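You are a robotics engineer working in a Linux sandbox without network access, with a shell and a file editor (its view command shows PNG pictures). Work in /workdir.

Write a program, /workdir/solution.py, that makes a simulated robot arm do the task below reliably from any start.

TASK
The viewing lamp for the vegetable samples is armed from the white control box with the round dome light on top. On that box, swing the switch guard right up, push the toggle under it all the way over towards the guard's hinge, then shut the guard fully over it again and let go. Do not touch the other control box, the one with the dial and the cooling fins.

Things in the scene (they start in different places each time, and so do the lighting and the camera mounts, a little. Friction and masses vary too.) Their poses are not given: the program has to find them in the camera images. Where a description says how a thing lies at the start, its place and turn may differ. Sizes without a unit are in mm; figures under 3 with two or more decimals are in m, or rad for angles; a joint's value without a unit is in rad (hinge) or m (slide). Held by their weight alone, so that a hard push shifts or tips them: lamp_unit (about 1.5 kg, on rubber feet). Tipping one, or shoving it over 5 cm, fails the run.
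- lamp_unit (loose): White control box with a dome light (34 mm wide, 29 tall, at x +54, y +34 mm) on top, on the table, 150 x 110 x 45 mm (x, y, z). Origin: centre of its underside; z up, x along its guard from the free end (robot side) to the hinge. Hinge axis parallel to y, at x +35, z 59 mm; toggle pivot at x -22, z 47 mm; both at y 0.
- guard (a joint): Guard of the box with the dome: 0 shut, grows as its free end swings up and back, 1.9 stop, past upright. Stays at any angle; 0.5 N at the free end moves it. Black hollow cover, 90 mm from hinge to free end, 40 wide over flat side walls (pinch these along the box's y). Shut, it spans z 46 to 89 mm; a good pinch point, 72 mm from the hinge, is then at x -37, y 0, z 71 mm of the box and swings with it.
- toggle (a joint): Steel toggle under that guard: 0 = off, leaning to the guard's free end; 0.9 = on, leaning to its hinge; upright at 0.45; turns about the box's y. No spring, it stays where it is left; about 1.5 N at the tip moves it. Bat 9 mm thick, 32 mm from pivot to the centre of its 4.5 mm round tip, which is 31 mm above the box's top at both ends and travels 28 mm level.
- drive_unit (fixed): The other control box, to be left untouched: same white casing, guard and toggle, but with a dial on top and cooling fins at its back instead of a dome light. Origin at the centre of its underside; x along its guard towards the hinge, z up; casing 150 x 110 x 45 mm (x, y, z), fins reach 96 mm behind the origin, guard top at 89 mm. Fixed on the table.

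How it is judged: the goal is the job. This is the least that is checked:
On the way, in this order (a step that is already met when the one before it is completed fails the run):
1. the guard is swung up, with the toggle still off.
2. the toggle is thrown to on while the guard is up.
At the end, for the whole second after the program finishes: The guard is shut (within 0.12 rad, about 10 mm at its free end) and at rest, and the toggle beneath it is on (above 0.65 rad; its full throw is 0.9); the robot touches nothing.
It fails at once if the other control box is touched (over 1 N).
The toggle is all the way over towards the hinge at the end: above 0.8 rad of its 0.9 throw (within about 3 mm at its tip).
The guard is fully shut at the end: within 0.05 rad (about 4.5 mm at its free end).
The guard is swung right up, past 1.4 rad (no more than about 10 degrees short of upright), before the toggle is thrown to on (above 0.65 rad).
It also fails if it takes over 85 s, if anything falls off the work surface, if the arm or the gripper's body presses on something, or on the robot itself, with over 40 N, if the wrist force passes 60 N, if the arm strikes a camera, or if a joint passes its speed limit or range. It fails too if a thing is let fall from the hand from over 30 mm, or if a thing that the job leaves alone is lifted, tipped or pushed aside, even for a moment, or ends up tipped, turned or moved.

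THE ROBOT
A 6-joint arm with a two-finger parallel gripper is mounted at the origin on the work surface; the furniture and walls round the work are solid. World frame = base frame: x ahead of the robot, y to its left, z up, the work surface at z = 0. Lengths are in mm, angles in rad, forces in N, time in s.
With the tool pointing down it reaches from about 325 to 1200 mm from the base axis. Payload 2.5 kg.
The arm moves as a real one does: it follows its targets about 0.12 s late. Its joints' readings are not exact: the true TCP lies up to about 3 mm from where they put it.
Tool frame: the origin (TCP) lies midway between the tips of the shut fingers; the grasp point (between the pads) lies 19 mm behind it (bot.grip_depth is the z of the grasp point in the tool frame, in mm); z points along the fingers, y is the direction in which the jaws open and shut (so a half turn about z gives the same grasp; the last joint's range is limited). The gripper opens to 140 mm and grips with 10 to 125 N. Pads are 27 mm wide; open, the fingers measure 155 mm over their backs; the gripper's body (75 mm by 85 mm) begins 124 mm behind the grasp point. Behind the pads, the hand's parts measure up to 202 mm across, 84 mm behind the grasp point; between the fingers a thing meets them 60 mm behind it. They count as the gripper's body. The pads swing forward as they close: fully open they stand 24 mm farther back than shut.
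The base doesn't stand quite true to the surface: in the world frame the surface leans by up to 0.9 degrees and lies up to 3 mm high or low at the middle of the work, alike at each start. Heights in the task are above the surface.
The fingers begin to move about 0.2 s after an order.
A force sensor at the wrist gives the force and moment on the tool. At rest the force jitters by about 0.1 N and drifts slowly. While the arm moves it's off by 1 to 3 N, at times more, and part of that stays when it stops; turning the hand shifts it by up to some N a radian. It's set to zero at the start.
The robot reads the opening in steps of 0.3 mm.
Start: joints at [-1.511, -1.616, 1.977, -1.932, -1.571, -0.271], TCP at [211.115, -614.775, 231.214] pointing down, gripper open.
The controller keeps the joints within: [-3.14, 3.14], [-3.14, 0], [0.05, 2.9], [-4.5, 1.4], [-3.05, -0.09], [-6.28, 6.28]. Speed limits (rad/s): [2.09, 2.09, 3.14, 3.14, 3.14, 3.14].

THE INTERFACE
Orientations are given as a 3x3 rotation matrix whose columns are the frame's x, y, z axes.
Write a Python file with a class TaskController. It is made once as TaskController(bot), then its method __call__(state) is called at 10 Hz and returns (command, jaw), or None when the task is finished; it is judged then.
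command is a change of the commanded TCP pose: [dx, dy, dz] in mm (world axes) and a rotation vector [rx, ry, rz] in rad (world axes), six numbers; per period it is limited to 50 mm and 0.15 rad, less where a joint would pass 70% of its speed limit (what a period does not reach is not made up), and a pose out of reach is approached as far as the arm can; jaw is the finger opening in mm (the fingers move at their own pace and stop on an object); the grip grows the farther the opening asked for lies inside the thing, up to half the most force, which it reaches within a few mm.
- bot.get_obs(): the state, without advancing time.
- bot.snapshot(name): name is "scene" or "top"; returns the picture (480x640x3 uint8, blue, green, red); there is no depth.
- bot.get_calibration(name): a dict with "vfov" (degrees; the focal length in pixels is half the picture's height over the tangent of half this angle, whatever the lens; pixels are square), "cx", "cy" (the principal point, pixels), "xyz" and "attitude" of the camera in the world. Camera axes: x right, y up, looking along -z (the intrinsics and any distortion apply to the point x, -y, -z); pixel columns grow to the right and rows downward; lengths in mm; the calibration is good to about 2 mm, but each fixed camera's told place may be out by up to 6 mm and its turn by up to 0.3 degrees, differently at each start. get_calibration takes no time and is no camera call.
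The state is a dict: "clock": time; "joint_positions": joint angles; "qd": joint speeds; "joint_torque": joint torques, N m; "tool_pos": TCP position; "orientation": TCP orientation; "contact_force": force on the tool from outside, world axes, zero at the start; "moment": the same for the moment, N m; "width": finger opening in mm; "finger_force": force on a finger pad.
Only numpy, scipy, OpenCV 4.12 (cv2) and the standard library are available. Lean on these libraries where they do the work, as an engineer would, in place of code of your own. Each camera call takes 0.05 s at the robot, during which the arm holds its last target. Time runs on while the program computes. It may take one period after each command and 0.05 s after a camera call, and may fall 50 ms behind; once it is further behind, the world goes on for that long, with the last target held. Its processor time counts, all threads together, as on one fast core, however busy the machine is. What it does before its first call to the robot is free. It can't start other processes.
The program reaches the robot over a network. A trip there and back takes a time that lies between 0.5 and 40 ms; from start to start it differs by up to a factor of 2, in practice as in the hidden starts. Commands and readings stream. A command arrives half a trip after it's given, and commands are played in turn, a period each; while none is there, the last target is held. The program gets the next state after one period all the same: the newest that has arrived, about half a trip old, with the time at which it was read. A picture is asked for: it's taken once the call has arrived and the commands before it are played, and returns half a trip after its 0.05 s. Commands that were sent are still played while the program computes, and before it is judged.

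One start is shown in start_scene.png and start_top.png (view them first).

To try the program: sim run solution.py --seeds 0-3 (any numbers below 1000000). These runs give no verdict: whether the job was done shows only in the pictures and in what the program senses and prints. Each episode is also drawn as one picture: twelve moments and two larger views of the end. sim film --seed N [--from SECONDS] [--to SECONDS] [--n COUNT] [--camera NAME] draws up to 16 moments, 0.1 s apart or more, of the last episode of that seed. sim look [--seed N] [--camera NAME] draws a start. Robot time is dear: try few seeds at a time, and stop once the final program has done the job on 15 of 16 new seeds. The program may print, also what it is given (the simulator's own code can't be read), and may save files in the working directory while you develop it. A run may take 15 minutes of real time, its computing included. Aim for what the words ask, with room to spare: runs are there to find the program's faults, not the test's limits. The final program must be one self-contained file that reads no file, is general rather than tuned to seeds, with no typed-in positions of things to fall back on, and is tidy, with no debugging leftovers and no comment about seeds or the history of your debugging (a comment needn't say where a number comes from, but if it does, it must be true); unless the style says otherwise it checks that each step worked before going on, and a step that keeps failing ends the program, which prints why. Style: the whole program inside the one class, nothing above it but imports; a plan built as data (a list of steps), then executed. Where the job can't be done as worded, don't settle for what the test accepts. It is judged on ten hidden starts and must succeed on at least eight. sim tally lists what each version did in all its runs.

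View /workdir/start_scene.png

View /workdir/start_top.png

```bash
cd /workdir; ls -la; sim --help; sim run --help; sim look --help; sim film --help; nproc; python3 -V
```

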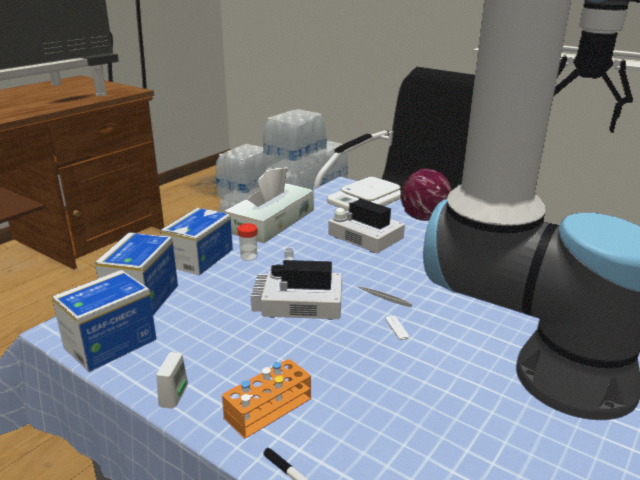

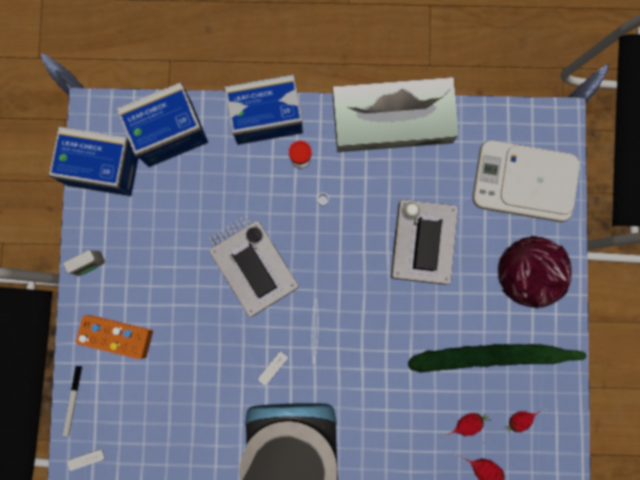

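```text
total 816
drwxr-xr-x  3 agent agent   4096 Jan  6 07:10 .
drwxr-xr-x 23 root  root    4096 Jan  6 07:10 ..
drwxr-xr-x  2 agent agent   4096 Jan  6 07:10 pics
-rw-r--r--  1 agent agent 489812 Jan  1  1970 start_scene.png
-rw-r--r--  1 agent agent 330815 Jan  1  1970 start_top.png
usage: sim [-h] {run,look,film,tally} ...

positional arguments:
  {run,look,film,tally}

options:
  -h, --help            show this help message and exit
usage: sim run [-h] [--seeds SEEDS] [--film] program

positional arguments:
  program

options:
  -h, --help     show this help message and exit
  --seeds SEEDS
  --film
usage: sim look [-h] [--seed SEED] [--camera CAMERA]

options:
  -h, --help       show this help message and exit
  --seed SEED
  --camera CAMERA
usage: sim film [-h] [--seed SEED] [--from START] [--to STOP] [--n N]
                [--camera CAMERA]

options:
  -h, --help       show this help message and exit
  --seed SEED
  --from START
  --to STOP
  --n N
  --camera CAMERA
4
Python 3.13.15
```

```bash
cd /workdir; for s in 1 2 3; do sim look --seed $s; done; sim look --seed 1 --camera top; ls pics; sim tally
```

```text
picture: /workdir/pics/look_1.png
picture: /workdir/pics/look_2.png
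picture: /workdir/pics/look_3.png
picture: /workdir/pics/look_4.png
look_1.png
look_2.png
look_3.png
look_4.png
no runs yet
```

View /workdir/pics/look_1.png

View /workdir/pics/look_2.png

View /workdir/pics/look_4.png

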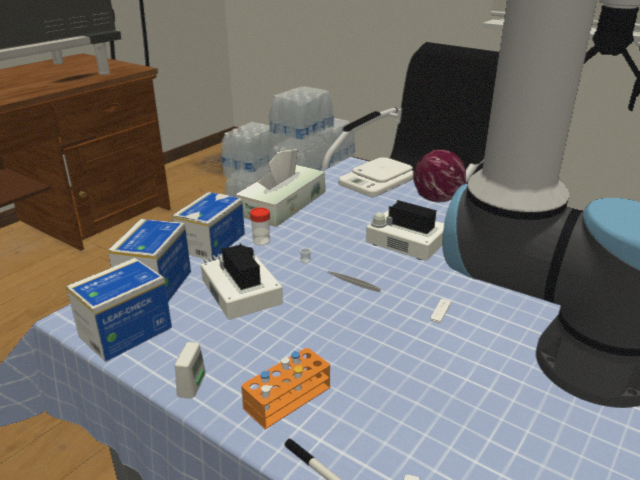

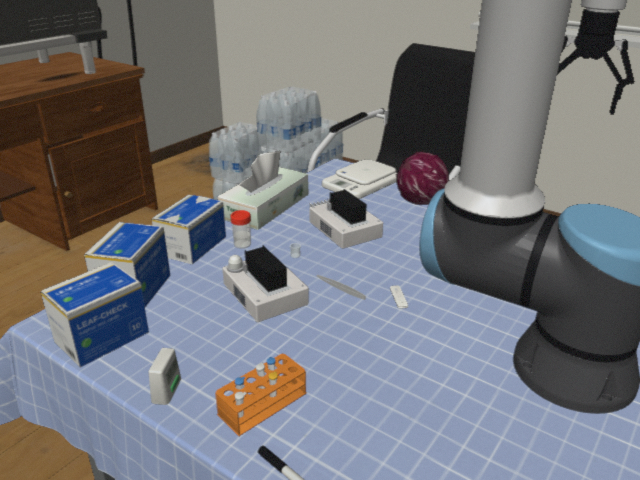

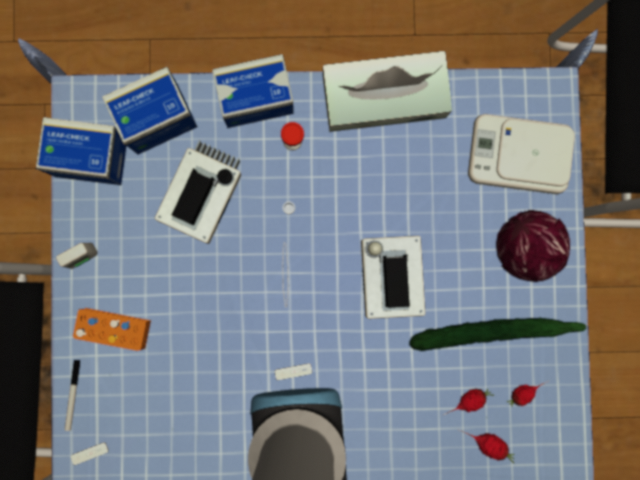

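```bash
cd /workdir; mkdir -p data; cat > grab.py <<'E'
import numpy as np, pickle, os, time
class TaskController:
    def __init__(s, bot):
        d={'obs':bot.get_obs(),'gd':bot.grip_depth}
        for n in('top','scene'):
            d[n]=[bot.snapshot(n) for _ in range(4)]; d['c'+n]=bot.get_calibration(n)
        k=len(os.listdir('/workdir/data'))
        pickle.dump(d,open('/workdir/data/%d.pkl'%time.time_ns(),'wb'))
        print(d['ctop'],d['cscene'],d['obs'],d['gd'],[a for a in dir(bot) if a[0]!='_'])
    def __call__(s,st): return None
E
time sim run grab.py --seeds 0-1; ls data
```

```text
seed 0: ran (1.77 s)
  peaks (forces smoothed over 0.04 s; joint_speed as a share of its limit): {'wrist_N': 0.03, 'joint_speed': 0.0}
  printed:
    {'vfov': 37.14307327997934, 'cx': 303.0473828968194, 'cy': 246.1072176036778, 'xyz': array([ 455.6575885 ,   32.16329472, 1376.76182439]), 'attitude': array([[ 0.00274806,  0.99811465, -0.0613156 ],
           [-0.9999412 ,  0.00338595,  0.01030191],
           [ 0.0104901 ,  0.06128368,  0.99806526]])} {'vfov': 44.44245003087523, 'cx': 320.740267574109, 'cy': 240.4358580020833, 'xyz': array([-80.77207331, 844.83645874, 634.69341051]), 'attitude': array([[-0.8297354 ,  0.26403917, -0.49175449],
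           [-0.55808576, -0.40653047,  0.7233763 ],
           [-0.00891351,  0.8746521 ,  0.48466922]])} {'clock': 0.0, 'joint_positions': array([-1.51100859, -1.61630465,  1.97741655, -1.93189674, -1.57079953,
           -0.2710226 ]), 'qd': array([ 1.63158612e-03, -1.12328499e-03, -3.74225423e-03, -1.33294419e-03,
           -3.54943955e-03, -3.72917909e-05]), 'joint_torque': array([ 7.44839948e-01, -4.09011682e+01, -4.44941812e+01, -4.23861587e+00,
            2.99367870e-02,  1.69567998e-03]), 'tool_pos': array([ 211.10963403, -614.76617388,  231.2053109 ]), 'orientation': array([[ 3.24809540e-01, -9.45779447e-01, -3.88100186e-06],
           [-9.45779447e-01, -3.24809540e-01,  1.12719633e-05],
           [-1.19213776e-05,  9.33059093e-09, -1.00000000e+00]]), 'contact_force': array([0., 0., 0.]), 'moment': array([-7.69815879e-05, -1.08315554e-03,  6.55212048e-04]), 'finger_force': 0.0, 'width': 139.995} -18.8 ['IKError', 'get_calibration', 'get_obs', 'grip_depth', 'snapshot']
seed 1: ran (1.78 s)
  peaks (forces smoothed over 0.04 s; joint_speed as a share of its limit): {'wrist_N': 0.03, 'joint_speed': 0.0}
  printed:
    {'vfov': 37.14307327997934, 'cx': 303.0473828968194, 'cy': 246.1072176036778, 'xyz': array([ 455.3855419 ,   21.43306817, 1372.37649093]), 'attitude': array([[-0.01918914,  0.99914083, -0.03673393],
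           [-0.99970682, -0.01863146,  0.01546432],
           [ 0.01476663,  0.0370199 ,  0.99920542]])} {'vfov': 44.44245003087523, 'cx': 320.740267574109, 'cy': 240.4358580020833, 'xyz': array([-64.57376649, 863.2436288 , 637.02195151]), 'attitude': array([[-0.80660461,  0.29492311, -0.51225909],
           [-0.5910178 , -0.38872979,  0.70681476],
           [ 0.00932564,  0.87287428,  0.48785605]])} {'clock': 0.0, 'joint_positions': array([-1.51099808, -1.61629502,  1.97740189, -1.9319072 , -1.57079656,
           -0.27099481]), 'qd': array([-8.26866032e-04,  6.09752317e-04, -3.21790877e-03, -1.29445321e-06,
            3.29166539e-03,  3.06471025e-03]), 'joint_torque': array([ 7.45754990e-01, -4.09067015e+01, -4.44920927e+01, -4.23798923e+00,
            3.45996367e-02,  3.93728231e-03]), 'tool_pos': array([ 211.11790868, -614.77636089,  231.21012142]), 'orientation': array([[ 3.24793191e-01, -9.45785062e-01,  7.42042461e-09],
           [-9.45785062e-01, -3.24793191e-01, -4.00727395e-06],
           [ 3.79242994e-06,  1.29451716e-06, -1.00000000e+00]]), 'contact_force': array([0., 0., 0.]), 'moment': array([0.01255439, 0.00836911, 0.00473063]), 'finger_force': 0.0, 'width': 139.995} -18.8 ['IKError', 'get_calibration', 'get_obs', 'grip_depth', 'snapshot']
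2 run
1799219506438497115.pkl
1799219507229064830.pkl

real	0m5.514s
user	0m0.032s
sys	0m0.000s
```

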